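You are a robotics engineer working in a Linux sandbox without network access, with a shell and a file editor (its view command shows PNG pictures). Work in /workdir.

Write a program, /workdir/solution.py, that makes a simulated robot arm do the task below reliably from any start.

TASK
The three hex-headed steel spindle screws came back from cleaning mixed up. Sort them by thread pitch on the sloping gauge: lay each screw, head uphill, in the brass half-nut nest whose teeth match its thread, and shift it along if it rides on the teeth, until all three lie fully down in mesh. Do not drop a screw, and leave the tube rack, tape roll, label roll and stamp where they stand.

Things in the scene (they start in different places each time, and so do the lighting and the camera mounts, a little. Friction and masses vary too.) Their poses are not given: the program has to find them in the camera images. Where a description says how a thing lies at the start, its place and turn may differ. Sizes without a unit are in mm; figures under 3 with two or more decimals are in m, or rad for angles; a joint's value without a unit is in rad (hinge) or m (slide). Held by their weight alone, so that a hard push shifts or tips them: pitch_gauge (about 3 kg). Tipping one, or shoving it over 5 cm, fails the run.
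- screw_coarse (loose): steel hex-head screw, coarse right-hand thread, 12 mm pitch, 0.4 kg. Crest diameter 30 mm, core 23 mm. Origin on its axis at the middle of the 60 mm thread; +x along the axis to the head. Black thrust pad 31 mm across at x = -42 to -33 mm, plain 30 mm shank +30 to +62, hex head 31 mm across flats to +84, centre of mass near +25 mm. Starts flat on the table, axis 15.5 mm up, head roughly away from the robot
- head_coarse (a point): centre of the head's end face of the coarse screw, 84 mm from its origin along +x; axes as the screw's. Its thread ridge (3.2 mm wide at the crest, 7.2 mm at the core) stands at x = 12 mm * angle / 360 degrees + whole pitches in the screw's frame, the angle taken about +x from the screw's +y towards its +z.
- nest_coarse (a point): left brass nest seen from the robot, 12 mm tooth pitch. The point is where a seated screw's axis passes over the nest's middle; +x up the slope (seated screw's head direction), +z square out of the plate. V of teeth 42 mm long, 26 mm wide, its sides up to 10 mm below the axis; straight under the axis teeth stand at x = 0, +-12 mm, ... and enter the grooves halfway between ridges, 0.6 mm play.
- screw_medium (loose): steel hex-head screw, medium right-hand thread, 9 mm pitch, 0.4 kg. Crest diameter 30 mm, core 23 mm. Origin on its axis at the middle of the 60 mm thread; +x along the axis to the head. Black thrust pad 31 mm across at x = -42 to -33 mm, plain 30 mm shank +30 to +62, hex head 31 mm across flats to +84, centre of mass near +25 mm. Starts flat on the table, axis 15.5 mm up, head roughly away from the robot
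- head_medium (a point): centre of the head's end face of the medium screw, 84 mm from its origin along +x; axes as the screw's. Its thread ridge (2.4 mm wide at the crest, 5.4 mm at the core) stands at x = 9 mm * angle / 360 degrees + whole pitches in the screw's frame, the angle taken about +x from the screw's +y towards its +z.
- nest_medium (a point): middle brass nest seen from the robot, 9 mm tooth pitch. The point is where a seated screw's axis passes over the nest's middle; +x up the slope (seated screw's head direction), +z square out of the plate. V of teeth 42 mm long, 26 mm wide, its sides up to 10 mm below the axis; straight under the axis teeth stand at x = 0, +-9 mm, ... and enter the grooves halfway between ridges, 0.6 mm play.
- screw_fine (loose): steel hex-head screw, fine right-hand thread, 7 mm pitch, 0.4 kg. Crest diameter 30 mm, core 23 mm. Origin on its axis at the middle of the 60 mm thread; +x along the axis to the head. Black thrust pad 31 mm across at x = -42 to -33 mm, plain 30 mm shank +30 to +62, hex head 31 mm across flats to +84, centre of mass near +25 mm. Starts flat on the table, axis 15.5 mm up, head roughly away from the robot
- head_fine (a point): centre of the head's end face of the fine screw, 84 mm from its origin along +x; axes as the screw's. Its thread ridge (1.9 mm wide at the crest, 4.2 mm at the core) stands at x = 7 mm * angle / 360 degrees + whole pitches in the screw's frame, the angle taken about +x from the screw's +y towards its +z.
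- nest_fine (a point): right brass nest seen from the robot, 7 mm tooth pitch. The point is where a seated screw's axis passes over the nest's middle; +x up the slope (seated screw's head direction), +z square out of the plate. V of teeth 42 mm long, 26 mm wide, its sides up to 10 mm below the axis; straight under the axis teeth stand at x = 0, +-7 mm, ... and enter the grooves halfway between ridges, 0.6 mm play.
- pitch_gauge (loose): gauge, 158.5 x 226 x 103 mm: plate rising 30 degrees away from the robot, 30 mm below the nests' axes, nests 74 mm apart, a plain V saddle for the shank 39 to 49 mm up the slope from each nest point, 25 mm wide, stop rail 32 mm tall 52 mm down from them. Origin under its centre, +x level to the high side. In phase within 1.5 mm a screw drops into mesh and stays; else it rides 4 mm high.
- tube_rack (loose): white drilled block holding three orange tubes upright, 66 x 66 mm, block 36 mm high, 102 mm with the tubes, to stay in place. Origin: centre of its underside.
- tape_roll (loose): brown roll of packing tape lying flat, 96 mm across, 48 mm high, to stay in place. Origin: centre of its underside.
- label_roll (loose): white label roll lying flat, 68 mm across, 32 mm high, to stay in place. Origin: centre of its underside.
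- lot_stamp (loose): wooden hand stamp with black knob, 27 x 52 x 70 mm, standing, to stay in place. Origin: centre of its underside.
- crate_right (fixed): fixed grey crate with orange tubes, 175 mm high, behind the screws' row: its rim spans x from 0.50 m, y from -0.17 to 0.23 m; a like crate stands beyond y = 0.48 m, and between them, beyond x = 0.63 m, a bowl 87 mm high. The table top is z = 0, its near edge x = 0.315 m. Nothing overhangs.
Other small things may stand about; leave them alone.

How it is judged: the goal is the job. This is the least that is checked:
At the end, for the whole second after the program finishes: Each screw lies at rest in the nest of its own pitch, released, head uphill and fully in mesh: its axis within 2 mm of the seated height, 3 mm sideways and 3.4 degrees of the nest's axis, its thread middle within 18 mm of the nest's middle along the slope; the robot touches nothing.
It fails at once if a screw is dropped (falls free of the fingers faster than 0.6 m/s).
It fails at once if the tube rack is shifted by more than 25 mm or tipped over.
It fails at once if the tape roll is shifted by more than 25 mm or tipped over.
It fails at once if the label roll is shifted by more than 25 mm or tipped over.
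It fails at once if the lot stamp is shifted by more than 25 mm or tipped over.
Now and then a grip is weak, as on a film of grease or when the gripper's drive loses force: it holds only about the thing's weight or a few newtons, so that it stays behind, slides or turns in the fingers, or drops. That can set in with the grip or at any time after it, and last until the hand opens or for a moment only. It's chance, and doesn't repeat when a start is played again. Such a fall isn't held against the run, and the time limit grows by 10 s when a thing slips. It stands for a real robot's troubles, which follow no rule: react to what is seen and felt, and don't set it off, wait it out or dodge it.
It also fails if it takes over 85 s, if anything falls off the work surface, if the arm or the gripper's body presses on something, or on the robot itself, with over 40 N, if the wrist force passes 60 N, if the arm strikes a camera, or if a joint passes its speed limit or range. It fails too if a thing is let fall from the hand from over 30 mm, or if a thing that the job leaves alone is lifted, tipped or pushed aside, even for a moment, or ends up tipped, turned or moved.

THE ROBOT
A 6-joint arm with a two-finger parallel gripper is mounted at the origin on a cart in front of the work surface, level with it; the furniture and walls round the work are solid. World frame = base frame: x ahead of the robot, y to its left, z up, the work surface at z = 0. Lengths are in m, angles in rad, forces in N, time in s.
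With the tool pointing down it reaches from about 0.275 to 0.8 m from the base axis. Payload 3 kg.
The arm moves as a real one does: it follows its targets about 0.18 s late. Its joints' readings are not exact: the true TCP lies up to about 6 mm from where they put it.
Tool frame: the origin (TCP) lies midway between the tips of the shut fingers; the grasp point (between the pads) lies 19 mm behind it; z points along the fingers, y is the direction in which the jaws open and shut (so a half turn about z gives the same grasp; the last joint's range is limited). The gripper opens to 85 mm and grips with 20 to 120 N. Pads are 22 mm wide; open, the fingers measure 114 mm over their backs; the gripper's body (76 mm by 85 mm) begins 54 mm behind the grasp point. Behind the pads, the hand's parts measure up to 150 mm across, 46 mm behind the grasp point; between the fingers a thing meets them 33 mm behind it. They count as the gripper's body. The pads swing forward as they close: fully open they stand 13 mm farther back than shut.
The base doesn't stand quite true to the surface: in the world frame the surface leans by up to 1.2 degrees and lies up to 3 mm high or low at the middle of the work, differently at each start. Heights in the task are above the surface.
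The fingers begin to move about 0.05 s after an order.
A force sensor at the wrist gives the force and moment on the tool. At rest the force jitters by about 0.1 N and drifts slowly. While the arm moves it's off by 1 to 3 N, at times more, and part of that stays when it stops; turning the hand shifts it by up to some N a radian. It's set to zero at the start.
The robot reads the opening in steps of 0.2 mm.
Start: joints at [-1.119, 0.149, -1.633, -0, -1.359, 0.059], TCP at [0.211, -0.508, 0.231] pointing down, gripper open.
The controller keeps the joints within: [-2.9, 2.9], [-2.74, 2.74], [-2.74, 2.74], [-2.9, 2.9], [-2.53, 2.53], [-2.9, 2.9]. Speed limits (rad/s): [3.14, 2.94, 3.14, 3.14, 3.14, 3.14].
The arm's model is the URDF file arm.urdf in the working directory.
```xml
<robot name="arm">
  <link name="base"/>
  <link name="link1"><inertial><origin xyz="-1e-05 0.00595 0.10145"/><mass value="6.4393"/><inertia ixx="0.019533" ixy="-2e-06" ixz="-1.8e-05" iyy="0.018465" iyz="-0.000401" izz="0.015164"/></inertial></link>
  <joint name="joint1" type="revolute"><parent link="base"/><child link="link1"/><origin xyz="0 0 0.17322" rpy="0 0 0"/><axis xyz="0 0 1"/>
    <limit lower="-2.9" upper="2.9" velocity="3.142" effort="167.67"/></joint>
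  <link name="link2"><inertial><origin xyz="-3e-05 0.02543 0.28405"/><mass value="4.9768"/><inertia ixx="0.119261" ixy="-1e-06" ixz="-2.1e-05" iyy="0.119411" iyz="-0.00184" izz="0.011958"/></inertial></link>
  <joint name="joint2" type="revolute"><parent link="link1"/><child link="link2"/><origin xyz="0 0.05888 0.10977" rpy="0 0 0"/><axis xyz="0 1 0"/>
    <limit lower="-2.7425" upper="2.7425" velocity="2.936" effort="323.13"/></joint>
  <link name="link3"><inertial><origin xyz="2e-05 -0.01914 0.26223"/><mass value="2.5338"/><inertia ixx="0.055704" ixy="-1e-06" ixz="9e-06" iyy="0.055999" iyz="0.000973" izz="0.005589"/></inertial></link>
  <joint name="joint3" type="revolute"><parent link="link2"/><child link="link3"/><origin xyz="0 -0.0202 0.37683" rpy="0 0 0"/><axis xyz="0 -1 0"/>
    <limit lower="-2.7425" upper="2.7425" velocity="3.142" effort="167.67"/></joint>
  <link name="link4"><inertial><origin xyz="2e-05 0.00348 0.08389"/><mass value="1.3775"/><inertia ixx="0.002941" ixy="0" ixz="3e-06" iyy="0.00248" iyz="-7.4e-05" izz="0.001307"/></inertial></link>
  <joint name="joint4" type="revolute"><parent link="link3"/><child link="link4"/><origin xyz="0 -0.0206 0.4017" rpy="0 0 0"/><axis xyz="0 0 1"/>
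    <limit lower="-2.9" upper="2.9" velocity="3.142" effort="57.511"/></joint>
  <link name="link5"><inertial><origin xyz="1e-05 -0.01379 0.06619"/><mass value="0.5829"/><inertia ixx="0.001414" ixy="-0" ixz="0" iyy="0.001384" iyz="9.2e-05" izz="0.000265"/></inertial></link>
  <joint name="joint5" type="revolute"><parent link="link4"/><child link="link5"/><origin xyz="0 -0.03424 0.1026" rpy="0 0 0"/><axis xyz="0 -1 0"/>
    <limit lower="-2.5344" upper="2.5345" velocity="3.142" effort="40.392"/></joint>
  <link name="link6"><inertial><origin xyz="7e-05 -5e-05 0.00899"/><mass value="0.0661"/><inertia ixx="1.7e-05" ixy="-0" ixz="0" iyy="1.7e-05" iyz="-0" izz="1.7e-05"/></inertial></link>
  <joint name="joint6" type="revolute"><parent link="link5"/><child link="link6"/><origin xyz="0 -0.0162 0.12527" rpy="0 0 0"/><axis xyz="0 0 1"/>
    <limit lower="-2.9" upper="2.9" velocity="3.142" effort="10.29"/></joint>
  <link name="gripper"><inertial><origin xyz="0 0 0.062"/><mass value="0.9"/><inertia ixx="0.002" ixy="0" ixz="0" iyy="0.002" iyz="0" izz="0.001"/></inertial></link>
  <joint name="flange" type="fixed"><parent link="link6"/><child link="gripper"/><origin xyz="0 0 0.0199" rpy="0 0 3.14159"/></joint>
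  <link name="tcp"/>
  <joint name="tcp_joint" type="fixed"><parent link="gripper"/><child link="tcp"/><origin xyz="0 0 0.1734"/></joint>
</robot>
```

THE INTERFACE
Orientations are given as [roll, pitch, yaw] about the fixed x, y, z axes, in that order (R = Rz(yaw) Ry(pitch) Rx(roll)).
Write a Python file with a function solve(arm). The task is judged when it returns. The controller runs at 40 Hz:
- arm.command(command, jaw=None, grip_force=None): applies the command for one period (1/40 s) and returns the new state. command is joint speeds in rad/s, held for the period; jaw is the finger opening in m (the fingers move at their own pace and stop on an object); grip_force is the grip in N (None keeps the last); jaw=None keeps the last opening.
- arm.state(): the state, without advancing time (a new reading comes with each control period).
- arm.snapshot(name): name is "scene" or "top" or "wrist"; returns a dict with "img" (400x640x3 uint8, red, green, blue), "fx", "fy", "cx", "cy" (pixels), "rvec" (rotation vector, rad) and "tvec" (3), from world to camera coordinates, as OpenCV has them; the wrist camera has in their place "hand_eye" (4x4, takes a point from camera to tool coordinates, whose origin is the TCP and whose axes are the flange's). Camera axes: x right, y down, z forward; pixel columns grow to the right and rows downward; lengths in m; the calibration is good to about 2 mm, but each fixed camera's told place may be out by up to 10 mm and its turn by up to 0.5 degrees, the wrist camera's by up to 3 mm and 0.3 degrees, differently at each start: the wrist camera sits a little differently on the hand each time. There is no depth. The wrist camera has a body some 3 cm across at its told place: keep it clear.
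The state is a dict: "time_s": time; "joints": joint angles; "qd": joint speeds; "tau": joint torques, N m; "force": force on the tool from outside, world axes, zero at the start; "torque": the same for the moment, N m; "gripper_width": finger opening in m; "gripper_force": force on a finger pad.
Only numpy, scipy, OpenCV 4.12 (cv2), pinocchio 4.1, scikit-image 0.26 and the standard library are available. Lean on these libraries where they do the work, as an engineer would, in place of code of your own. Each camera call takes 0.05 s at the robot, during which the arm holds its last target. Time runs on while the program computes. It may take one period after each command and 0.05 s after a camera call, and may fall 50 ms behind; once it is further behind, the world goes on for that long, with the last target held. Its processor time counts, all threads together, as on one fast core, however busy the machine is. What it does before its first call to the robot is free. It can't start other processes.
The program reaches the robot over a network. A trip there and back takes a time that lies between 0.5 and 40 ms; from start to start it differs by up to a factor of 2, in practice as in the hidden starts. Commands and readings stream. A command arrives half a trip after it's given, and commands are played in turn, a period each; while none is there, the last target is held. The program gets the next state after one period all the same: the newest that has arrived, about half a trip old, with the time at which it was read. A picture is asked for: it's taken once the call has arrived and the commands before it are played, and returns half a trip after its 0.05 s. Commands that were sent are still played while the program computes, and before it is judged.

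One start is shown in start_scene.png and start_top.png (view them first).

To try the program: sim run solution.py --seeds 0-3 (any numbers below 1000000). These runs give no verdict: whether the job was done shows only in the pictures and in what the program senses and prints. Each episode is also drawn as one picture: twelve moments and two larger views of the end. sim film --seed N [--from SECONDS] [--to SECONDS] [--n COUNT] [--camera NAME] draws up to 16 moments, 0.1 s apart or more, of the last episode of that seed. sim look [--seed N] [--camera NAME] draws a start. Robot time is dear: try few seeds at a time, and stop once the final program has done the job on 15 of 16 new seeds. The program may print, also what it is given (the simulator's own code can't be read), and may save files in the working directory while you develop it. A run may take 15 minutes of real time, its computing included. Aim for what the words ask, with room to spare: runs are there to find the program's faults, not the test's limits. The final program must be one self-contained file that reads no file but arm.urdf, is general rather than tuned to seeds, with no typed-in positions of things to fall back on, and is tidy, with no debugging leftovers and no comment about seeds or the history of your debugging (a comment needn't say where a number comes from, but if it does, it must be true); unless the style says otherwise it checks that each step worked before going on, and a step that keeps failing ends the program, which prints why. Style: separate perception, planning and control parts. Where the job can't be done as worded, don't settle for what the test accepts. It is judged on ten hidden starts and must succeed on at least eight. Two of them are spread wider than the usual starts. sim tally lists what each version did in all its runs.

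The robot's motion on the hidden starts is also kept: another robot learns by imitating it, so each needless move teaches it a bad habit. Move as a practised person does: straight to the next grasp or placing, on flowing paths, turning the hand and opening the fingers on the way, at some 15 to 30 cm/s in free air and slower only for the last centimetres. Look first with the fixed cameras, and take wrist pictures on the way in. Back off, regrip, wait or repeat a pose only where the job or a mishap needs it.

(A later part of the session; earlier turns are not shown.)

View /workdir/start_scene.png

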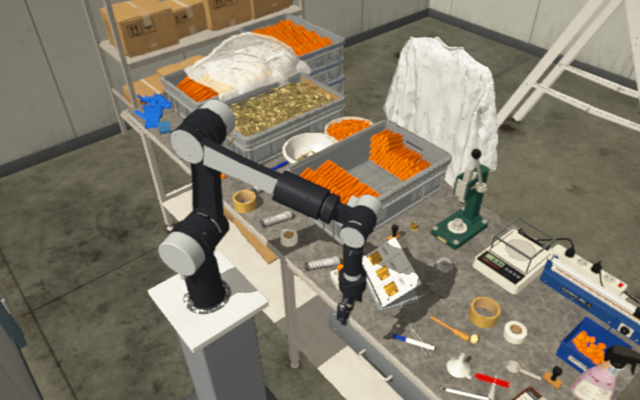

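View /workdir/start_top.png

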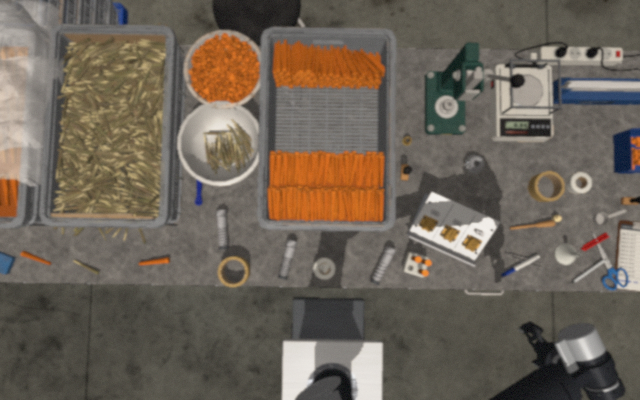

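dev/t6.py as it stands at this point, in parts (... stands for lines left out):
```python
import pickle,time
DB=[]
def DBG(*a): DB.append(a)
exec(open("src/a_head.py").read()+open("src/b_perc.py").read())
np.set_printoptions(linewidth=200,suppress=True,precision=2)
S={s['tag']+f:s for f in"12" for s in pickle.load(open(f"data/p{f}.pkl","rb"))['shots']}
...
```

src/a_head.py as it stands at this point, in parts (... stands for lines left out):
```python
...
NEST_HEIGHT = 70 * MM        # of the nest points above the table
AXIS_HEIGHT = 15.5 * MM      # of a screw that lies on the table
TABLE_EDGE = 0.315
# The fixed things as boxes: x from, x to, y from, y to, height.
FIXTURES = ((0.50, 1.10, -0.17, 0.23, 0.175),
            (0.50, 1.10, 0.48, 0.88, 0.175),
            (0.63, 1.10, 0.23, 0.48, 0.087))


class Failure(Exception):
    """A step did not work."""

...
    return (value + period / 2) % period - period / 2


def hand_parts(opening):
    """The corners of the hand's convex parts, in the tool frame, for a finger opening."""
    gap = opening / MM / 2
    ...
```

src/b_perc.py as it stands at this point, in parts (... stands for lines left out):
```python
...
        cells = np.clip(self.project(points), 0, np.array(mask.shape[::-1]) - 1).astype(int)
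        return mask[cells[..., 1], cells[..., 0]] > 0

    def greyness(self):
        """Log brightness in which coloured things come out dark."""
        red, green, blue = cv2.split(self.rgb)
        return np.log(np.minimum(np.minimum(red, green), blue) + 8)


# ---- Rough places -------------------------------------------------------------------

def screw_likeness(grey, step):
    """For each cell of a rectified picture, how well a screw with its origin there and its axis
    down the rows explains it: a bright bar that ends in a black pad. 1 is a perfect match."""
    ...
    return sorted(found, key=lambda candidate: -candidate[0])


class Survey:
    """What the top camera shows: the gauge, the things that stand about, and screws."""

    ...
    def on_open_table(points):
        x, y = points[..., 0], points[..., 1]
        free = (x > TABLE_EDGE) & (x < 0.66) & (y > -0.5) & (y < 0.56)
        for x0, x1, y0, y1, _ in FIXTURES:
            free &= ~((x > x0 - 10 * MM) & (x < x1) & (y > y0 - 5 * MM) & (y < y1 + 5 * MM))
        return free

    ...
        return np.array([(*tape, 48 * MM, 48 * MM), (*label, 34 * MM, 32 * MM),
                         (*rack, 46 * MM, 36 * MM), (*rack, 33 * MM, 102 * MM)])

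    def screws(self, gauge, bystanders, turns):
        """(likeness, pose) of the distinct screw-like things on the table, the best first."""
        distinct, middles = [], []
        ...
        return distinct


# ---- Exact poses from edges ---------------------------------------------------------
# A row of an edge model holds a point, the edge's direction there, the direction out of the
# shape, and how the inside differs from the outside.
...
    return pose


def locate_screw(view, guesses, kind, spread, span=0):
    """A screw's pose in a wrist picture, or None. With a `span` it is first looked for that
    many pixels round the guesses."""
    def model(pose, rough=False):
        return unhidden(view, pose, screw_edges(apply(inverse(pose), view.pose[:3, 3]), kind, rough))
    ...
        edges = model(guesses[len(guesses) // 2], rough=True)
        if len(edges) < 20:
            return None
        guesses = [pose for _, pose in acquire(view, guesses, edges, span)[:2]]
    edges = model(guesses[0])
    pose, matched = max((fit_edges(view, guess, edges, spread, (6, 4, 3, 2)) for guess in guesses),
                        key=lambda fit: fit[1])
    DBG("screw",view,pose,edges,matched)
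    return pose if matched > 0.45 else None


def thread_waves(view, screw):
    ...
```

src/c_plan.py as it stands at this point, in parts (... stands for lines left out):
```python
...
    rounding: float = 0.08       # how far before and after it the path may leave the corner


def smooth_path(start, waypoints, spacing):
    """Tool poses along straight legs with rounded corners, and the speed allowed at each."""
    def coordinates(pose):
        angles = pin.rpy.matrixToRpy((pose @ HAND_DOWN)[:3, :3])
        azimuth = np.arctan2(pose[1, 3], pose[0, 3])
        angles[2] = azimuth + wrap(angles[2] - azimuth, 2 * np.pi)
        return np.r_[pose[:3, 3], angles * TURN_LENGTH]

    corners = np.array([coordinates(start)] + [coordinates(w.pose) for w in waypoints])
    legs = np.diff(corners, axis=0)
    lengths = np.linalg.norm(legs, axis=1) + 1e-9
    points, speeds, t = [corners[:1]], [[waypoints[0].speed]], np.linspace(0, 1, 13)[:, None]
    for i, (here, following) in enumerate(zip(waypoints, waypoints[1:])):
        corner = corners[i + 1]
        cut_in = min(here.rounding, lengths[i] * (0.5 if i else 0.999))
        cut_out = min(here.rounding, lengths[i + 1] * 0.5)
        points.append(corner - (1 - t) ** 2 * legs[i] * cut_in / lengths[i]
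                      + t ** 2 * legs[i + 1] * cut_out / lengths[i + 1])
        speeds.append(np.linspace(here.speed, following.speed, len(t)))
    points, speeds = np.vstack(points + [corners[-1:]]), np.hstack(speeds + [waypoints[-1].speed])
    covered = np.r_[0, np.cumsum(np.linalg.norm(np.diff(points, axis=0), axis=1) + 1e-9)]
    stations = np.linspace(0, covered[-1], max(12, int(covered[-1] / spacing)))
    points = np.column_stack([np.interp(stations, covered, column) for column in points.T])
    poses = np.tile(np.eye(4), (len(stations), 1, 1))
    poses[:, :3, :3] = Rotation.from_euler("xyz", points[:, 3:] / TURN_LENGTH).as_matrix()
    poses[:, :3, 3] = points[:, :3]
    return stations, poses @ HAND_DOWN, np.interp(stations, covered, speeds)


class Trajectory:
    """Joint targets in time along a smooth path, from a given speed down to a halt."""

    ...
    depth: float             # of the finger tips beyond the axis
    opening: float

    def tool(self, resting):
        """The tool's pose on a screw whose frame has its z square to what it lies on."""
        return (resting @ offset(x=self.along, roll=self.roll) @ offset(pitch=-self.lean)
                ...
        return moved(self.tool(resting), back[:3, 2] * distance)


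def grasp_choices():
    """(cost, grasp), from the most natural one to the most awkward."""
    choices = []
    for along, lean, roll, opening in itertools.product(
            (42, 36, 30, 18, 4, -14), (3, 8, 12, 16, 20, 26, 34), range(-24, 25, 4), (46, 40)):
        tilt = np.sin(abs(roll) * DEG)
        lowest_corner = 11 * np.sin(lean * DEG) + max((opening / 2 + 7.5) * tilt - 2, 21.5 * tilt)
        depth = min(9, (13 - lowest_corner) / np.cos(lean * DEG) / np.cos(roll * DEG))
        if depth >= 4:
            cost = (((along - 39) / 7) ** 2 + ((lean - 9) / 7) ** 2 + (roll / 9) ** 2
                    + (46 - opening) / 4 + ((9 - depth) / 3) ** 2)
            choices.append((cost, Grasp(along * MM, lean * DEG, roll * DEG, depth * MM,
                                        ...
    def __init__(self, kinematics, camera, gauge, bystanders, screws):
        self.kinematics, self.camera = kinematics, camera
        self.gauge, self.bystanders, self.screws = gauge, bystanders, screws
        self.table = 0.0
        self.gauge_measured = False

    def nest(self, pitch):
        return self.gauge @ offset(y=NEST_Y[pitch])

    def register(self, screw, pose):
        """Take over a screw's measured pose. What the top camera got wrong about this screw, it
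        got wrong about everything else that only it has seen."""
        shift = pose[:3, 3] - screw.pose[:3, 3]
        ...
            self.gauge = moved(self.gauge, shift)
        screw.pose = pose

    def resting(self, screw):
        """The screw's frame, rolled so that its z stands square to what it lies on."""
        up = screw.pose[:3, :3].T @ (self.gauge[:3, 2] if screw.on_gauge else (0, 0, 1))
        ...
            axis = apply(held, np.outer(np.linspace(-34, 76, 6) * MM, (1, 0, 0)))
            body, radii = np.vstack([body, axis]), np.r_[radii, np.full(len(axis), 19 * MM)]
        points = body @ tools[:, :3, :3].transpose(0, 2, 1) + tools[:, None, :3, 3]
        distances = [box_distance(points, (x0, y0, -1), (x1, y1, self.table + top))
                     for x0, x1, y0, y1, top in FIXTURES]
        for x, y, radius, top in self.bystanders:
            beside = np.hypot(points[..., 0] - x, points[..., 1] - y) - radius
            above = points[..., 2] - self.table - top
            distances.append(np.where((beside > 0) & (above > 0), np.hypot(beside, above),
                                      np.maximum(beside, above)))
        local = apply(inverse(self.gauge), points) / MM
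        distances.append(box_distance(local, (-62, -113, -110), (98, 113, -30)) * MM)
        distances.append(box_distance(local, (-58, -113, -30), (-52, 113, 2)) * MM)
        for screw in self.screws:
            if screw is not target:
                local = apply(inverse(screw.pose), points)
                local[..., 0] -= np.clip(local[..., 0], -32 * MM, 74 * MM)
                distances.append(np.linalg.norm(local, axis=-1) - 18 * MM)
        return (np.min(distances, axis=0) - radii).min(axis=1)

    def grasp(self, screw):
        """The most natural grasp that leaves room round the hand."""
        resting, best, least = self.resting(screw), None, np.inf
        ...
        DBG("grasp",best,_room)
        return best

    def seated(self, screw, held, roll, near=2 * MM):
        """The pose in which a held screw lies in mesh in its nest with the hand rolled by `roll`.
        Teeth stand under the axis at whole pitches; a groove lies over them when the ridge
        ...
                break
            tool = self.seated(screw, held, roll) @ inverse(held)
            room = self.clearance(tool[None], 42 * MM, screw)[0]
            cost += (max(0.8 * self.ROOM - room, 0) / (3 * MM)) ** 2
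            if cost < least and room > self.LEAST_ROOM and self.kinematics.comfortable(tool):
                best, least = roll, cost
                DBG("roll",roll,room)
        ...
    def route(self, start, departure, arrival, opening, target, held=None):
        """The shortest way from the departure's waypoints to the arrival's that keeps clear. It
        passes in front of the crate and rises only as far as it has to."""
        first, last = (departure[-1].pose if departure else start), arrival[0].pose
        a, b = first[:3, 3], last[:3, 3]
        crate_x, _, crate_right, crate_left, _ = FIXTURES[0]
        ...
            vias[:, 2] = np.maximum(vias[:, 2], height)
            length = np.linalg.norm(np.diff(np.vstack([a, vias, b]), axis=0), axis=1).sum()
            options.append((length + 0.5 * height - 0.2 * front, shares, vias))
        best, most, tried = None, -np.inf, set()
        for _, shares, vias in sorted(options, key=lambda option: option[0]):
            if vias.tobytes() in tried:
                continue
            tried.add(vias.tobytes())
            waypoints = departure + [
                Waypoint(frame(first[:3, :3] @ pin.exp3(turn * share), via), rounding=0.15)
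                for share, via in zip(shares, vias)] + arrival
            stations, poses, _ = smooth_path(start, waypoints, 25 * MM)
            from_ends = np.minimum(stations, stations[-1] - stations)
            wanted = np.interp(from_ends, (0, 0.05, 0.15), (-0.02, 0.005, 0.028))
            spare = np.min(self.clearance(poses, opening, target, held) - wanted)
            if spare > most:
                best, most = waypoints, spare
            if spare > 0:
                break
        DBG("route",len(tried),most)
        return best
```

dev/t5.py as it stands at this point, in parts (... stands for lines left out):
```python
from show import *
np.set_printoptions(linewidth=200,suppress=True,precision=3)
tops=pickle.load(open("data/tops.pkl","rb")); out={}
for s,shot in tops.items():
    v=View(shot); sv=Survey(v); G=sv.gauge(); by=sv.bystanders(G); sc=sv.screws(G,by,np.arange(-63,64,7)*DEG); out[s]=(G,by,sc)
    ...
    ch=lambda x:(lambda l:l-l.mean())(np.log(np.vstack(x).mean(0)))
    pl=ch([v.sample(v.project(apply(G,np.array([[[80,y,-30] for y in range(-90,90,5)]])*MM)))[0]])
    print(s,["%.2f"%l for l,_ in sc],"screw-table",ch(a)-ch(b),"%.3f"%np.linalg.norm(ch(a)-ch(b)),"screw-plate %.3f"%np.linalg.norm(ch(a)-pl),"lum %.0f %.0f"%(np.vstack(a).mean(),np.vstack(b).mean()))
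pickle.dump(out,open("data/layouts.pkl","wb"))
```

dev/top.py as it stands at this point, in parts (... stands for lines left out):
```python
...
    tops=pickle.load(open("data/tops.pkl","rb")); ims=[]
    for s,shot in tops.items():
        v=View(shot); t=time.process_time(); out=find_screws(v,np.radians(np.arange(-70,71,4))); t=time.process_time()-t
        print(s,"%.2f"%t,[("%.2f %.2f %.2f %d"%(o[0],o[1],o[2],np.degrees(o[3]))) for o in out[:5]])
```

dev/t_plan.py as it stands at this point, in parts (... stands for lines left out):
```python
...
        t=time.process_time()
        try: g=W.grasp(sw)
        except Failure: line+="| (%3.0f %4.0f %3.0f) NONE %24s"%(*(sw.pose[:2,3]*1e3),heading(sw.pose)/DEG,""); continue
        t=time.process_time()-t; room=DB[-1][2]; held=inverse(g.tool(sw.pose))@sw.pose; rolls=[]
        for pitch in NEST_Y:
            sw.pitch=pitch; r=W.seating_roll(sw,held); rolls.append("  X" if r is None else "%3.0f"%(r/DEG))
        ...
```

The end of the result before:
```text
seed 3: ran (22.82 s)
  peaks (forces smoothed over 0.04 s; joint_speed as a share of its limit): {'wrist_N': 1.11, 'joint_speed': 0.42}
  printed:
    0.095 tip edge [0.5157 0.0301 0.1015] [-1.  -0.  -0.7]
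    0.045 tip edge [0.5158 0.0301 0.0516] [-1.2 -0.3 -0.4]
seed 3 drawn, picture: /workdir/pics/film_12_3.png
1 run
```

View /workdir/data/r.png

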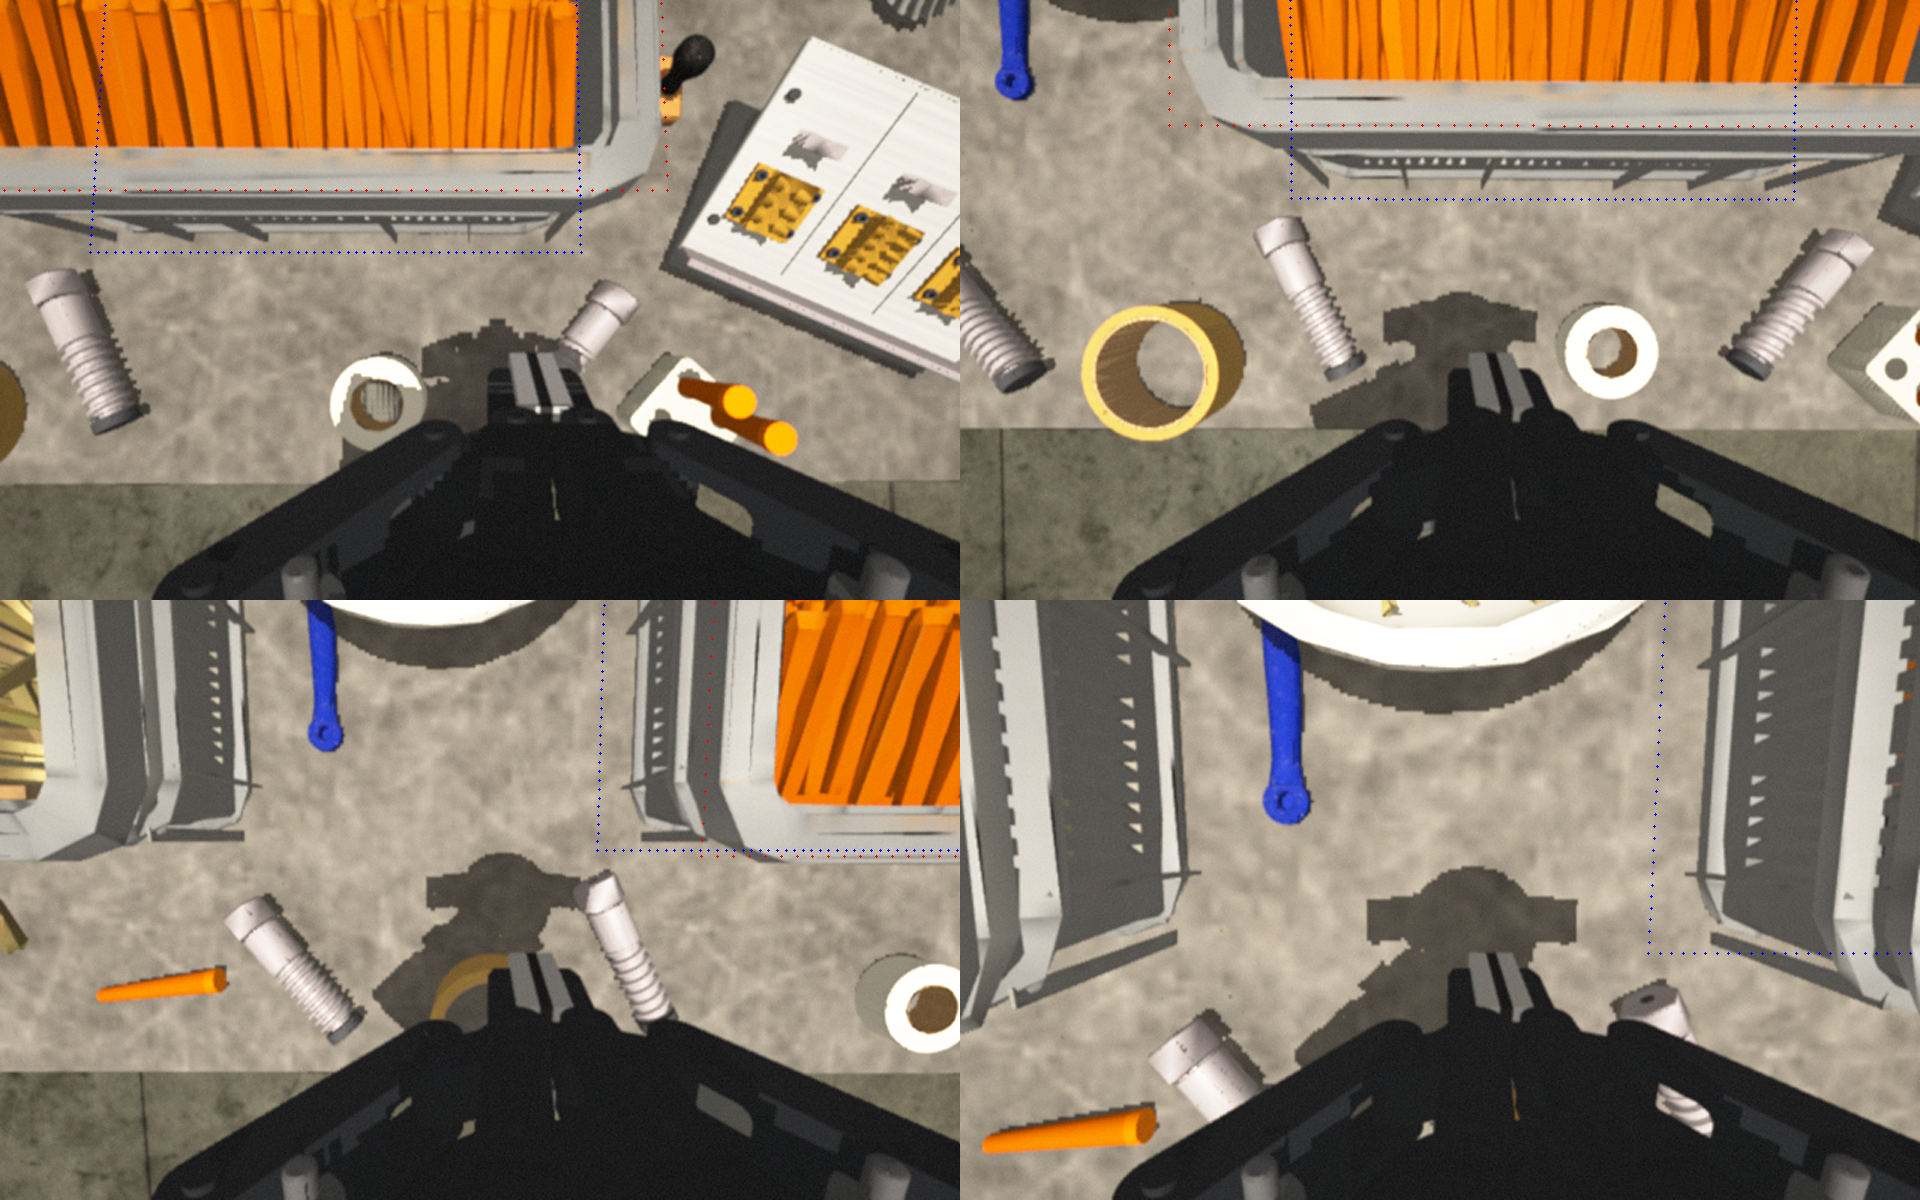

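```bash
cd /workdir; python - <<'E'
h=open("src/a_head.py").read()
a=h.index("# The fixed things"); b=h.index("class Failure")
h=h[:a]+'''# The fixed things: two crates and the bowl between them, as boxes from one corner to the other.
FIXTURES = np.array([((0.498, -0.17, 0), (1.1, 0.23, 0.175)),
                     ((0.498, 0.48, 0), (1.1, 0.88, 0.175)),
                     ((0.63, 0.23, 0), (1.1, 0.48, 0.087))])
RIM_UNDERSIDE = 0.11         # below this height the crates' walls stand back from their rims
WALL_INSET = 14 * MM


'''+h[b:]
open("src/a_head.py","w").write(h)

s=open("src/b_perc.py").read()
s=s.replace("for x0, x1, y0, y1, _ in FIXTURES:","for (x0, y0, _), (x1, y1, _) in FIXTURES:")
s=s.replace("(y > y0 - 5 * MM) & (y < y1 + 5 * MM))","(y > y0) & (y < y1))")
a=s.index("def screw_likeness"); b=s.index("class Survey")
s=s[:a]+'''def screw_likeness(grey, blue, step):
    """For each cell of a rectified picture, how well a screw with its origin there and its axis
    down the rows explains it: a bright, bluish bar that ends in a black pad. At most 1."""
    def cells(mm):
        return round(mm * MM / step)

    def mean(image, length, width):
        return cv2.blur(image, (cells(width) // 2 * 2 + 1, cells(length) // 2 * 2 + 1))

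    def at(image, x, y=0):
        return np.roll(image, (-cells(x), -cells(y)), (0, 1))

    side, across, tint = mean(grey, 12, 2), mean(grey, 2, 18), mean(blue, 104, 8)
    ridge = np.tanh((mean(grey, 12, 12) - np.maximum(at(side, 0, 20), at(side, 0, -20))) / 0.25)
    pad = at(across, -39)
    return (0.5 * at(mean(ridge, 104, 0), 26)
            + 0.15 * np.tanh((at(tint, 26) - (at(tint, 26, 24) + at(tint, 26, -24)) / 2) / 0.03)
            + 0.15 * np.tanh((at(across, -26) - pad) / 0.5)
            + 0.1 * np.tanh((at(across, -51) - pad) / 0.2)
            + 0.1 * np.tanh((at(across, 77) - at(across, 92)) / 0.3))


'''+s[b:]
a=s.index("    def screws(self"); b=s.index("# ---- Exact poses")
s=s[:a]+'''    def _screw_peaks(self, grey, yaw):
        plane = offset(0.48, 0.03, AXIS_HEIGHT, yaw=yaw)
        reach = np.abs(plane[:2, :2]) @ (0.19, 0.53)
        xs = np.arange(-reach[0] - 55 * MM, reach[0] + 96 * MM, self.STEP)
        ys = np.arange(-reach[1] - 28 * MM, reach[1] + 28 * MM, self.STEP)
        score = screw_likeness(self.view.rectify(grey, plane, xs, ys),
                               self.view.rectify(self.view.blueness, plane, xs, ys), self.STEP)
        peaks = (score > 0.45) & (score >= cv2.dilate(score, np.ones((7, 7), np.uint8)))
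        return [(score[i, j], plane @ offset(xs[i], ys[j])) for i, j in zip(*np.nonzero(peaks))]

    def screws(self, gauge, bystanders, widest_turn):
        """The poses of the screw-like things on the table, the likeliest first."""
        grey = np.log(np.minimum(np.minimum(self.red, self.green), self.blue))
        yaws = np.linspace(-widest_turn, widest_turn, round(2 * widest_turn / (7 * DEG)) + 1)
        peaks = [peak for yaw in yaws for peak in self._screw_peaks(grey, yaw)]
        poses = []
        for _l, pose in sorted(peaks, key=lambda peak: -peak[0]):
            spot = middle(pose)
            if (self.on_open_table(spot) and self.off_gauge(spot, gauge)
                    and np.all(np.hypot(*(bystanders[:, :2] - spot[:2]).T) > bystanders[:, 2])
                    and not any(overlap(pose, other) for other in poses)):
                poses.append(pose)
                DBG("cand",float(_l),pose[:2,3].round(3),heading(pose)/DEG)
        return poses


'''+s[b:]
a=s.index("\n    def greyness"); b=s.index("# ---- Rough places")
s=s[:a]+"\n\n"+s[b:]
s=s.replace('''def locate_screw(view, guesses, kind, spread, span=0):''','''def locate_screw(view, guesses, kind, spread, span=0, avoid=()):''')
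s=s.replace('''        guesses = [pose for _, pose in acquire(view, guesses, edges, span)[:2]]
''','''        free = (pose for _, pose in acquire(view, guesses, edges, span)
                if not any(overlap(pose, other) for other in avoid))
        guesses = list(itertools.islice(free, 3)) or guesses[:1]
''').replace("many pixels round the guesses.","many pixels round the guesses, away from the screws to `avoid`.")
s=s.replace('''    edges = model(guesses[0])
    pose, matched = max((fit_edges(view, guess, edges, spread, (6, 4, 3, 2)) for guess in guesses),
                        key=lambda fit: fit[1])
    DBG("screw",view,pose,edges,matched)
    return pose if matched > 0.45 else None
''','''    best, most = None, 0.55
    for guess in guesses:
        pose, matched = fit_edges(view, guess, model(guess), spread, (6, 4, 3, 2))
        DBG("screw",view,pose,model(guess),matched)
        if matched > most:
            best, most = pose, matched
        if matched > 0.8:
            break
    return best
''')
open("src/b_perc.py","w").write(s)
h=open("src/a_head.py").read()
h=h.replace("def hand_parts",'''def middle(screw):
    """The point halfway between a screw's ends."""
    return apply(screw, (21 * MM, 0, 0))


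def overlap(screw, other):
    """Whether two poses are too close to be those of two screws."""
    local = apply(inverse(other), middle(screw))
    return np.hypot(max(abs(local[0] - 21 * MM) - 60 * MM, 0), local[1]) < 27 * MM


def hand_parts''')
open("src/a_head.py","w").write(h)

p=open("src/c_plan.py").read()
a=p.index("def smooth_path"); b=p.index("    corners = np.array([coordinates")
p=p[:a]+'''def coordinates(pose):
    """Place and angles of the tool as six numbers in which straight lines make good paths."""
    angles = pin.rpy.matrixToRpy((pose @ HAND_DOWN)[:3, :3])
    azimuth = np.arctan2(pose[1, 3], pose[0, 3])
    angles[2] = azimuth + wrap(angles[2] - azimuth, 2 * np.pi)
    return np.r_[pose[:3, 3], angles * TURN_LENGTH]


def poses_at(points):
    """The tool poses for rows of such coordinates."""
    poses = np.tile(np.eye(4), (len(points), 1, 1))
    poses[:, :3, :3] = Rotation.from_euler("xyz", points[:, 3:] / TURN_LENGTH).as_matrix()
    poses[:, :3, 3] = points[:, :3]
    return poses @ HAND_DOWN


def smooth_path(start, waypoints, spacing):
    """Distances along straight legs with rounded corners, and the pose and speed limit at each."""
'''+p[b:]
a=p.index("    poses = np.tile(np.eye(4), (len(stations)"); b=p.index("class Trajectory")
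p=p[:a]+"    return stations, poses_at(points), np.interp(stations, covered, speeds)\n\n\n"+p[b:]
p=p.replace("(42, 36, 30, 18, 4, -14), (3, 8, 12, 16, 20, 26, 34)","(42, 36, 30, 10, -14), (3, 8, 12, 16, 20, 26, 32)")
p=p.replace("cost = (((along - 39) / 7) ** 2 +","cost = (min(((along - 39) / 7) ** 2, 9 - along / 20) +")
p=p.replace('''        distances = [box_distance(points, (x0, y0, -1), (x1, y1, self.table + top))
                     for x0, x1, y0, y1, top in FIXTURES]
''','''        on_table, inset = points - (0, 0, self.table), np.array([WALL_INSET, WALL_INSET, 0])
        distances = [box_distance(on_table, *FIXTURES[2])]
        for low, high in FIXTURES[:2]:
            distances.append(box_distance(on_table, low + inset, high - inset))
            distances.append(box_distance(on_table, low + (0, 0, RIM_UNDERSIDE), high))
''').replace("above = points[..., 2] - self.table - top","above = on_table[..., 2] - top")
a=p.index("    def grasp(self"); b=p.index("    def seated")
p=p[:a]+'''    def _crowding(self, room):
        """The cost of having no more than this room."""
        return (max(self.ROOM - room, 0) / (3 * MM)) ** 2 if room > self.LEAST_ROOM else np.inf

    def grasp(self, screw):
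        """The most natural grasp that leaves room round the hand, there and on the way in."""
        resting, best, least = self.resting(screw), None, np.inf
        for first in range(0, len(self.GRASPS), 16):
            batch = [choice for choice in self.GRASPS[first:first + 16] if choice[0] < least]
            for opening in {grasp.opening for _, grasp in batch}:
                group = [choice for choice in batch if choice[1].opening == opening]
                tools = resting @ np.array([grasp.tool for _, grasp in group])
                for (cost, grasp), tool, room in zip(group, tools,
                                                     self.clearance(tools, opening, screw)):
                    if cost + self._crowding(room) >= least:
                        continue
                    way = np.array([resting @ grasp.way_in(back * MM) for back in (25, 50, 80)])
                    room = min(room, self.clearance(way, opening, screw).min())
                    if cost + self._crowding(room) < least and self.kinematics.comfortable(tool):
                        best, least = grasp, cost + self._crowding(room)
                        _room=room
        if best is None:
            raise Failure("there is no room for the hand round a screw")
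        DBG("grasp",best,_room)
        return best

    def way_out(self, screw, grasp, tool, held):
        """The pose to lift a gripped screw to: straight up unless a slant leaves more room."""
        resting, heights = self.resting(screw), np.array([20, 45, 75]) * MM
        rolled = resting @ offset(roll=grasp.roll)
        ups = [resting[:3, 2], rolled[:3, 2], (rolled @ offset(pitch=-grasp.slant))[:3, 2]]
        lifts = [np.array([moved(tool, up * height) for height in heights]) for up in ups]
        return max(lifts, key=lambda lift: min(
            self.clearance(lift, SCREW_WIDTH, screw, held).min(), self.ROOM))[-1]

    def free_spot(self, screw, held):
        """The nearest pose on the table where a held screw can be laid and taken up well."""
        natural = self.GRASPS[0][1]
        lying = [offset(x, y, self.table + AXIS_HEIGHT, yaw=0.5 * np.arctan2(y, x))
                 for x in np.arange(0.385, 0.52, 0.025) for y in np.arange(-0.2, 0.45, 0.02)]
        lying.sort(key=lambda pose: np.linalg.norm(pose[:3, 3] - screw.pose[:3, 3]))
        up = held[:3, :3].T @ (0, 0, -1)
        unroll = offset(roll=np.arctan2(up[1], up[2]))
        for first in range(0, len(lying), 20):
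            poses = np.array(lying[first:first + 20])
            tools = poses @ unroll @ inverse(held)
            room = np.minimum(self.clearance(tools, natural.opening, screw, held),
                              self.clearance(poses @ natural.tool, natural.opening, screw))
            for pose, tool in zip(poses[room > self.ROOM], tools[room > self.ROOM]):
                if self.kinematics.comfortable(tool):
                    return pose, tool
        raise Failure("there is no free spot to lay a screw down")

'''+p[b:]
p=p.replace('''            cost += (max(0.8 * self.ROOM - room, 0) / (3 * MM)) ** 2
            if cost < least and room > self.LEAST_ROOM and self.kinematics.comfortable(tool):''','''            cost += self._crowding(room)
            if cost < least and self.kinematics.comfortable(tool):''')
a=p.index("    def tool(self, resting)"); b=p.index("def grasp_choices")
p=p[:a]+'''    @functools.cached_property
    def tool(self):
        """The tool's pose in the frame of a screw whose z is square to what it lies on."""
        return (offset(x=self.along, roll=self.roll) @ offset(pitch=-self.lean) @ HAND_DOWN
                @ offset(z=self.depth))

    @property
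    def slant(self):
        """The hand comes in over the screw's tip, so the camera sees all of the thread."""
        return min(self.lean + 14 * DEG, 40 * DEG)

    def way_in(self, distance):
        back = offset(roll=self.roll) @ offset(pitch=-self.slant)
        return moved(self.tool, back[:3, 2] * distance)


'''+p[b:]
a=p.index("        first, last = (departure"); b=p.index("        best, most, tried")
p=p[:a]+'''        a, b = coordinates(departure[-1].pose if departure else start), coordinates(arrival[0].pose)
        (crate_x, crate_right, _), (_, crate_left, _) = FIXTURES[0]
        corners = np.array([crate_right - 0.02, crate_left + 0.05])
        shares = np.unique(np.clip((corners - a[1]) / (b[1] - a[1] + 1e-9), 0.2, 0.8))
        options = [] if np.linalg.norm((b - a)[:3]) > 0.12 else [(0, np.empty((0, 6)))]
        for front, height in itertools.product(crate_x - np.array([0.075, 0.1, 0.13]),
                                               self.table + np.arange(0.09, 0.25, 0.025)):
            vias = a + shares[:, None] * (b - a)
            before_crate = (vias[:, 1] > crate_right - 0.06) & (vias[:, 1] < crate_left + 0.09)
            vias[before_crate, 0] = np.minimum(vias[before_crate, 0], front)
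            vias[:, 2] = np.maximum(vias[:, 2], height)
            length = np.linalg.norm(np.diff(np.vstack([a, vias, b]), axis=0), axis=1).sum()
            options.append((length + 0.5 * height - 0.2 * front, vias))
'''+p[b:]
p=p.replace("for _, shares, vias in sorted(options","for _, vias in sorted(options")
p=p.replace('''            waypoints = departure + [
                Waypoint(frame(first[:3, :3] @ pin.exp3(turn * share), via), rounding=0.15)
                for share, via in zip(shares, vias)] + arrival
''','''            middle_part = [Waypoint(poses_at(via[None])[0], rounding=0.15) for via in vias]
            waypoints = departure + middle_part + arrival
''')
p=p.replace("wanted = np.interp(from_ends, (0, 0.05, 0.15), (-0.02, 0.005, 0.028))","wanted = np.interp(from_ends, (0, 0.04, 0.08, 0.16), (-0.03, 0, 0.005, 0.025))")
p=p.replace('''        DBG("route",len(tried),most)
''','''        DBG("route",len(tried),most)
        if most < -0.015:
            raise Failure("there is no clear way for the hand")
''')
p=p.replace("        self.table = 0.0\n","        self.table = 0.0\n        self.top_error = np.zeros(3)     # what has to be added to a place seen from the top\n")
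a=p.index('''        """Take over a screw's'''); b=p.index("    def resting")
p=p[:a]+'''        """Take over the measured pose of a screw that the top camera had found. What that
        camera got wrong about it, it got wrong about all else that only it has seen."""
        shift = pose[:3, 3] - screw.pose[:3, 3]
        for other in self.screws:
            if other.pitch is None:
                other.pose = moved(other.pose, shift)
        if not self.gauge_measured:
            self.gauge = moved(self.gauge, shift)
        self.bystanders[:, :2] += shift[:2]
        self.top_error += shift
        self.table += shift[2]
        screw.pose = pose

    def others(self, screw):
        return [other.pose for other in self.screws if other is not screw]

'''+p[b:]
p=p.replace('''        for screw in self.screws:
            if screw is not target:
                local = apply(inverse(screw.pose), points)
                local[..., 0] -= np.clip(local[..., 0], -32 * MM, 74 * MM)
                distances.append(np.linalg.norm(local, axis=-1) - 18 * MM)
''','''        for pose in self.others(target):
            local = apply(inverse(pose), points)
            local[..., 0] -= np.clip(local[..., 0], -32 * MM, 74 * MM)
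            distances.append(np.linalg.norm(local, axis=-1) - 18 * MM)
''')
open("src/c_plan.py","w").write(p)
E
cat > dev/t5.py <<'E'
import pickle,time
DB=[]
def DBG(*a): DB.append(a)
exec(open("src/a_head.py").read()+open("src/b_perc.py").read())
tops=pickle.load(open("data/tops.pkl","rb")); out={}
for s,shot in tops.items():
    DB.clear(); v=View(shot); sv=Survey(v); G=sv.gauge(); by=sv.bystanders(G); sc=sv.screws(G,by,63*DEG); out[s]=(G,by,[(0,p) for p in sc])
    print(s,["%.2f"%d[1] for d in DB[:3]],[("%.2f"%d[1],*d[2]) for d in DB[3:5]] and ["%.2f %.2f %.2f"%(d[1],*d[2]) for d in DB[3:5]])
pickle.dump(out,open("data/layouts.pkl","wb"))
E
python dev/t5.py; sed -i 's/g.tool(sw.pose)/sw.pose@g.tool/' dev/t_plan.py; python dev/t_plan.py
```

```text
0 ['0.87', '0.86', '0.86'] ['0.53 0.59 0.24', '0.49 0.41 -0.35']
1 ['0.82', '0.79', '0.67'] ['0.53 0.40 -0.50', '0.51 0.54 -0.17']
2 ['0.87', '0.84', '0.83'] ['0.60 0.56 0.24', '0.50 0.43 0.56']
3 ['0.84', '0.84', '0.82'] ['0.48 0.43 0.56', '0.45 0.55 -0.19']
4 ['0.87', '0.83', '0.83'] ['0.51 0.43 0.56']
5 ['0.88', '0.86', '0.83'] ['0.55 0.59 -0.20', '0.50 0.43 0.56']
6 ['0.87', '0.86', '0.82'] ['0.50 0.43 0.56']
7 ['0.82', '0.80', '0.75'] ['0.53 0.33 0.03', '0.52 0.62 -0.21']
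8 ['0.93', '0.91', '0.88'] ['0.51 0.31 0.04', '0.51 0.44 0.56']
9 ['0.91', '0.90', '0.84'] ['0.54 0.40 -0.29', '0.53 0.59 -0.20']
10 ['0.85', '0.82', '0.79'] ['0.53 0.62 -0.20']
11 ['0.90', '0.90', '0.82'] ['0.60 0.59 0.24', '0.50 0.44 -0.26']
12 ['0.89', '0.89', '0.85'] ['0.52 0.61 -0.18']
13 ['0.87', '0.86', '0.79'] ['0.55 0.60 -0.20', '0.46 0.43 0.56']
14 ['0.90', '0.90', '0.86'] ['0.53 0.59 -0.19', '0.48 0.43 0.56']
15 ['0.89', '0.87', '0.85'] ['0.48 0.43 0.56', '0.48 0.55 -0.20']
16 ['0.89', '0.86', '0.85'] ['0.57 0.40 -0.29', '0.53 0.37 -0.32']
17 ['0.85', '0.85', '0.84'] ['0.52 0.58 0.23', '0.51 0.41 -0.30']
18 ['0.86', '0.85', '0.85'] ['0.50 0.61 -0.20', '0.49 0.43 0.56']
19 ['0.83', '0.83', '0.79'] ['0.56 0.55 -0.19', '0.48 0.33 -0.34']
20 ['0.89', '0.87', '0.84'] ['0.68 0.55 -0.20', '0.46 0.53 0.25']
21 ['0.81', '0.81', '0.67'] ['0.64 0.59 -0.20', '0.46 0.43 0.56']
22 ['0.89', '0.89', '0.85'] ['0.54 0.35 0.24', '0.50 0.43 0.56']
23 ['0.90', '0.88', '0.86'] ['0.54 0.57 0.23', '0.50 0.43 0.55']
24 ['0.90', '0.88', '0.87'] ['0.54 0.39 -0.42', '0.49 0.43 0.56']
25 ['0.84', '0.83', '0.82'] ['0.58 0.59 0.23', '0.54 0.42 -0.34']
26 ['0.85', '0.80', '0.80'] ['0.50 0.55 -0.20', '0.48 0.53 0.23']
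27 ['0.90', '0.88', '0.85'] ['0.54 0.63 -0.20', '0.52 0.42 -0.28']
28 ['0.93', '0.91', '0.89'] ['0.51 0.44 0.55', '0.49 0.64 -0.21']
29 ['0.90', '0.88', '0.87'] ['0.56 0.64 -0.20', '0.49 0.43 0.56']
30 ['0.91', '0.89', '0.87'] ['0.58 0.55 -0.19', '0.47 0.40 -0.27']
31 ['0.93', '0.89', '0.89'] ['0.57 0.57 -0.20', '0.52 0.32 -0.05']
32 ['0.85', '0.78', '0.77'] ['0.52 0.43 0.56', '0.49 0.40 -0.32']
33 ['0.82', '0.77', '0.69'] ['0.51 0.56 -0.20', '0.49 0.33 0.01']
34 ['0.83', '0.82', '0.80'] ['0.52 0.62 -0.20', '0.50 0.33 0.02']
35 ['0.81', '0.79', '0.76'] ['0.49 0.58 0.23', '0.47 0.41 -0.30']
36 ['0.87', '0.87', '0.85'] ['0.50 0.62 -0.20', '0.50 0.43 0.56']
37 ['0.88', '0.84', '0.82'] ['0.52 0.43 0.55', '0.50 0.64 -0.20']
38 ['0.81', '0.80', '0.75'] ['0.48 0.43 0.55', '0.46 0.59 0.24']
39 ['0.92', '0.90', '0.87'] ['0.49 0.43 0.56', '0.47 0.56 0.25']
 0 | (460 -185 -42) x-14 l12 r  8 d8 w46 R16   0 -4  8 0.16| (403  132   0) x 36 l20 r  0 d9 w46 R19   0 -4 -8 0.03| (415  460   7) x 30 l20 r  0 d9 w46 R15   0 -4 -8 0.06
 1 | (387 -169  -7) x 36 l16 r -4 d9 w46 R16   0  0  0 0.02| (391  211  21) x 42 l 8 r  0 d9 w46 R21   0  0  0 0.01| (535  276   0) x 42 l 3 r-20 d5 w40 R15   0  0  0 0.11
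 2 | (425 -177 -28) x 36 l 8 r  0 d9 w46 R 9   0  0  0 0.08| (389  160 -14) x 36 l16 r  0 d9 w46 R20  -4 -8  4 0.02| (448  242  21) x 36 l20 r -4 d8 w46 R13  -4 -8  4 0.06
 3 | (405 -157 -42) x 30 l20 r -4 d8 w46 R12   0  0  0 0.10| (407  194  28) x 36 l16 r  4 d9 w46 R16   4  0  0 0.03| (393  451  42) x 42 l 8 r  0 d9 w46 R28   0  0  0 0.01
 4 | (405 -172 -28) x 42 l 3 r  0 d9 w46 R14   0  0  0 0.02| (389  178 -21) x 36 l12 r  4 d9 w46 R15   0 -8  4 0.01| (387  432   0) x 42 l 8 r  0 d9 w46 R16   0  0  0 0.01
 5 | (403 -121  14) x 36 l16 r  0 d9 w46 R15  12  8  4 0.02| (402  128 -14) x 36 l16 r  8 d7 w46 R13  12  8  4 0.04| (507  272   0) x 42 l 3 r-20 d5 w40 R11   0  0  0 0.14
 6 | (389 -147  28) x 36 l 8 r  0 d9 w46 R21   0  0  0 0.01| (387  172  14) x 36 l12 r  0 d9 w46 R20  -8  4  0 0.01| (511  372   0) x 42 l 8 r  0 d9 w46 R39   0  0  0 0.01
 7 | (406  -57   7) x 36 l20 r  0 d9 w46 R18  12 -8  4 0.04| (389  209  -7) x 36 l12 r  8 d8 w46 R14  12 -8  4 0.02| (527  322  14) x 42 l 8 r  0 d9 w46 R23   0  0  0 0.01
 8 | (386 -148 -28) x 36 l12 r  0 d9 w46 R16   4  0  0 0.01| (403  104   0) x 36 l20 r  0 d9 w46 R19   4  0  0 0.03| (485  416   7) x 36 l12 r 12 d7 w46 R14   4  0  0 0.06
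 9 | (388  -39   7) x 36 l12 r  0 d9 w46 R16   0  0  0 0.01| (390  181  -7) x 36 l16 r  0 d9 w46 R20   0  0  0 0.02| (426  432  42) x 36 l12 r -8 d8 w46 R20   0  0  0 0.02
10 | (380 -141   7) x 42 l12 r  0 d9 w46 R18  -4 -8  4 0.01| (450  235  35) x-14 l 8 r  0 d9 w46 R15  -4 -8  0 0.13| (484  376  35) x 42 l 8 r  0 d9 w46 R18   0  0  0 0.01
11 | (400 -155 -28) x 30 l16 r  0 d9 w46 R17  -4 -8  8 0.04| (380  222   7) x 42 l12 r 12 d7 w40 R13   0 -4  4 0.08| (430  442  -7) x 42 l 8 r  4 d9 w46 R19   0  0  0 0.01
12 | (382  -82 -14) x 36 l12 r  0 d9 w46 R17  17 -8  4 0.01| (490  272   7) x-14 l12 r  0 d9 w46 R15   X-12 12 0.13| (536  354 -14) x 42 l 8 r  0 d9 w46 R32  12  0  0 0.01
13 | (376 -156  -7) x 36 l12 r  0 d9 w46 R18  -4 -8  4 0.01| (385  155  35) x 42 l 8 r  0 d9 w46 R28   0  0  0 0.01| (506  365 -14) x 42 l 8 r  0 d9 w46 R45   0  0  0 0.00
14 | (381 -184 -49) x 42 l 8 r  0 d9 w46 R37   0  0  0 0.01| (389  114  14) x 36 l12 r  0 d9 w46 R18   0  0  0 0.01| (490  331 -21) x 42 l 8 r  0 d9 w46 R22   0  0  0 0.01
15 | (378 -119  14) x 36 l 8 r  0 d9 w46 R17   0  0  0 0.01| (406  132 -35) x 36 l16 r  4 d9 w46 R13   0 -4  8 0.03| (458  404  21) x 42 l 8 r  4 d9 w46 R16   0  0  0 0.02
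16 | (396 -106   7) x 36 l16 r  0 d9 w46 R18  -8  4  0 0.02| (419  168  49) x 36 l12 r -8 d8 w46 R18  -8  4  0 0.03| (528  293  -7) x 36 l12 r-12 d7 w46 R13  -8  4  0 0.07
17 | (374 -117 -21) x 36 l 8 r  0 d9 w46 R17   0  0  0 0.01| (402   76 -35) x 36 l16 r  0 d9 w40 R11  -8  4  0 0.09| (483  286  -7) x 30 l20 r  0 d9 w46 R13  -8  4  0 0.08
18 | (398  -90   7) x 36 l16 r  0 d9 w46 R16  -4 -8  8 0.02| (379  186 -21) x 36 l12 r  0 d9 w46 R22   0 -8  4 0.01| (520  303  35) x 42 l 8 r -4 d9 w46 R21   0  0  0 0.01
19 | (380 -177 -35) x 36 l12 r -8 d8 w46 R13   0 -4  4 0.04| (386  164 -14) x 36 l12 r  4 d9 w46 R16   0 -4  8 0.01| (395  437  14) x 36 l12 r -4 d9 w46 R15   0 -4  8 0.01
20 | (393  -84 -28) x 36 l12 r  4 d9 w46 R14   4  0  0 0.01| (397  180   7) x 36 l16 r  0 d9 w46 R17   4  0  0 0.02| (532  265  28) x 42 l 3 r-16 d6 w46 R11   0  0  0 0.10
21 | (407 -172  -7) x 36 l20 r  4 d8 w46 R15   0 -4  4 0.05| (400   87 -14) x 36 l20 r  0 d9 w46 R17   0 -4  4 0.04| (553  271 -14) x-14 l 8 r-20 d4 w40 R14  12 -4  4 0.21
22 | (377 -116  -7) x 42 l12 r  0 d9 w46 R17   0  0  0 0.01| (425  237  35) x 36 l16 r  8 d7 w46 R11   4  0  0 0.08| (405  441  -7) x 42 l 8 r  4 d9 w46 R24   0  0  0 0.01
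23 | (411 -196   0) x 42 l 3 r 12 d8 w46 R15   0  0  0 0.04| (396  120  14) x 36 l12 r -4 d9 w46 R14  -4 -8  4 0.01| (493  333  -7) x 42 l 8 r  0 d9 w46 R30   0  0  0 0.01
24 | (386 -225   7) x 36 l 8 r  0 d9 w46 R19   0  0  0 0.01| (406  127 -14) x 36 l20 r  0 d9 w40 R13   4  0  0 0.08| (437  438 -21) x 36 l16 r  0 d9 w46 R15   4  0  0 0.02
25 | (373 -100  21) x 42 l 8 r  0 d9 w46 R25   0  0  0 0.01| (399   26  14) x 36 l16 r  0 d9 w46 R19   8  4  0 0.02| (464  325   7) x 42 l 8 r  0 d9 w46 R30   0  0  0 0.01
26 | (433 -161 -42) x 30 l16 r  8 d7 w46 R16   0  0  0 0.05| (404   56   7) x 36 l20 r  0 d9 w46 R19   0  0  0 0.04| (448  343  14) x 42 l 8 r  0 d9 w46 R44   0  0  0 0.01
27 | (405  -13 -21) x 36 l20 r  4 d8 w46 R18  -8  4  0 0.05| (375  204 -14) x 36 l 8 r  4 d9 w46 R16   0  0  0 0.01| (489  411 -14) x 42 l 8 r  8 d9 w46 R19   0  0  0 0.02
28 | (401 -213  28) x 36 l12 r  0 d9 w46 R17   0 -4 -8 0.01| (405  149   7) x 36 l20 r  0 d9 w46 R19  17 -4 -8 0.04| (472  328  -7) x 42 l 8 r  0 d9 w46 R24   0  0  0 0.01
29 | (395  -76   0) x 36 l16 r  0 d9 w46 R16  -8  8  0 0.02| (379  129   7) x 36 l 8 r  0 d9 w46 R15   0  0  0 0.01| (530  273  -7) x-14 l26 r -8 d6 w46 R15  -8  X  4 0.19
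30 | (398 -154  21) x 36 l12 r -4 d9 w46 R18   4  0  0 0.01| (404   88   7) x 36 l20 r  0 d9 w46 R20   4  0  0 0.04| (477  354 -21) x 42 l 8 r  0 d9 w46 R44   0  0  0 0.01
31 | (453 -183 -28) x-14 l20 r  0 d9 w46 R12   4  0  0 0.18| (422   73  35) x 36 l16 r -4 d9 w46 R17   8  4  0 0.02| (491  369 -14) x 42 l 8 r  0 d9 w46 R41   0  0  0 0.01
32 | (393 -167 -21) x 36 l12 r  4 d9 w46 R15  -8  4  0 0.02| (411   60   0) x 30 l20 r  0 d9 w46 R17  -8  4  0 0.06| (423  457   7) x 36 l 8 r 16 d5 w46 R16   0  0  0 0.08
33 | (370 -126   7) x 42 l 8 r  0 d9 w46 R18   0  0  0 0.01| (401  179 -28) x 36 l16 r  4 d9 w46 R15  -8  8  4 0.02| (420  287   7) x 42 l 8 r  4 d9 w46 R16   0  0  0 0.01
34 | (377 -176  28) x 42 l 8 r  0 d9 w46 R28   0  0  0 0.01| (477  243  14) x-14 l12 r  0 d9 w46 R17   4  0  0 0.12| (439  411  14) x 42 l 8 r  4 d9 w46 R20   0  0  0 0.02
35 | (409  -95 -35) x 36 l16 r  8 d7 w46 R17   0  0  0 0.03| (398  113 -28) x 36 l16 r  4 d9 w46 R18   0  0  0 0.02| (418  398  14) x 42 l 8 r  0 d9 w46 R24   0  0  0 0.01
36 | (387 -136   0) x 36 l12 r  0 d9 w46 R14  -8  0  0 0.01| (407  170  21) x 36 l16 r  0 d9 w46 R16   8  4  0 0.02| (555  312 -14) x 36 l12 r -4 d9 w46 R15  -8  0  0 0.02
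37 | (399 -197 -14) x 42 l 8 r  0 d9 w46 R14   0  0  0 0.01| (383  152   0) x 36 l12 r  0 d9 w46 R18   4  0  0 0.01| (484  348  28) x 42 l 8 r  0 d9 w46 R50   0  0  0 0.01
38 | (405 -170 -35) x 42 l 8 r  0 d9 w46 R19   0  0  0 0.01| (406  108   7) x 36 l20 r  0 d9 w46 R19   0  0  0 0.04| (487  235   7) x-14 l16 r -4 d9 w46 R15   4  X  0 0.14
39 | (409 -216  -7) x 42 l 8 r  0 d9 w46 R21   0  0  0 0.01| (402   67 -42) x 36 l12 r  4 d9 w40 R14  -8  4  0 0.03| (544  287  -7) x 36 l 8 r-16 d5 w46 R14   0  0  0 0.08
```

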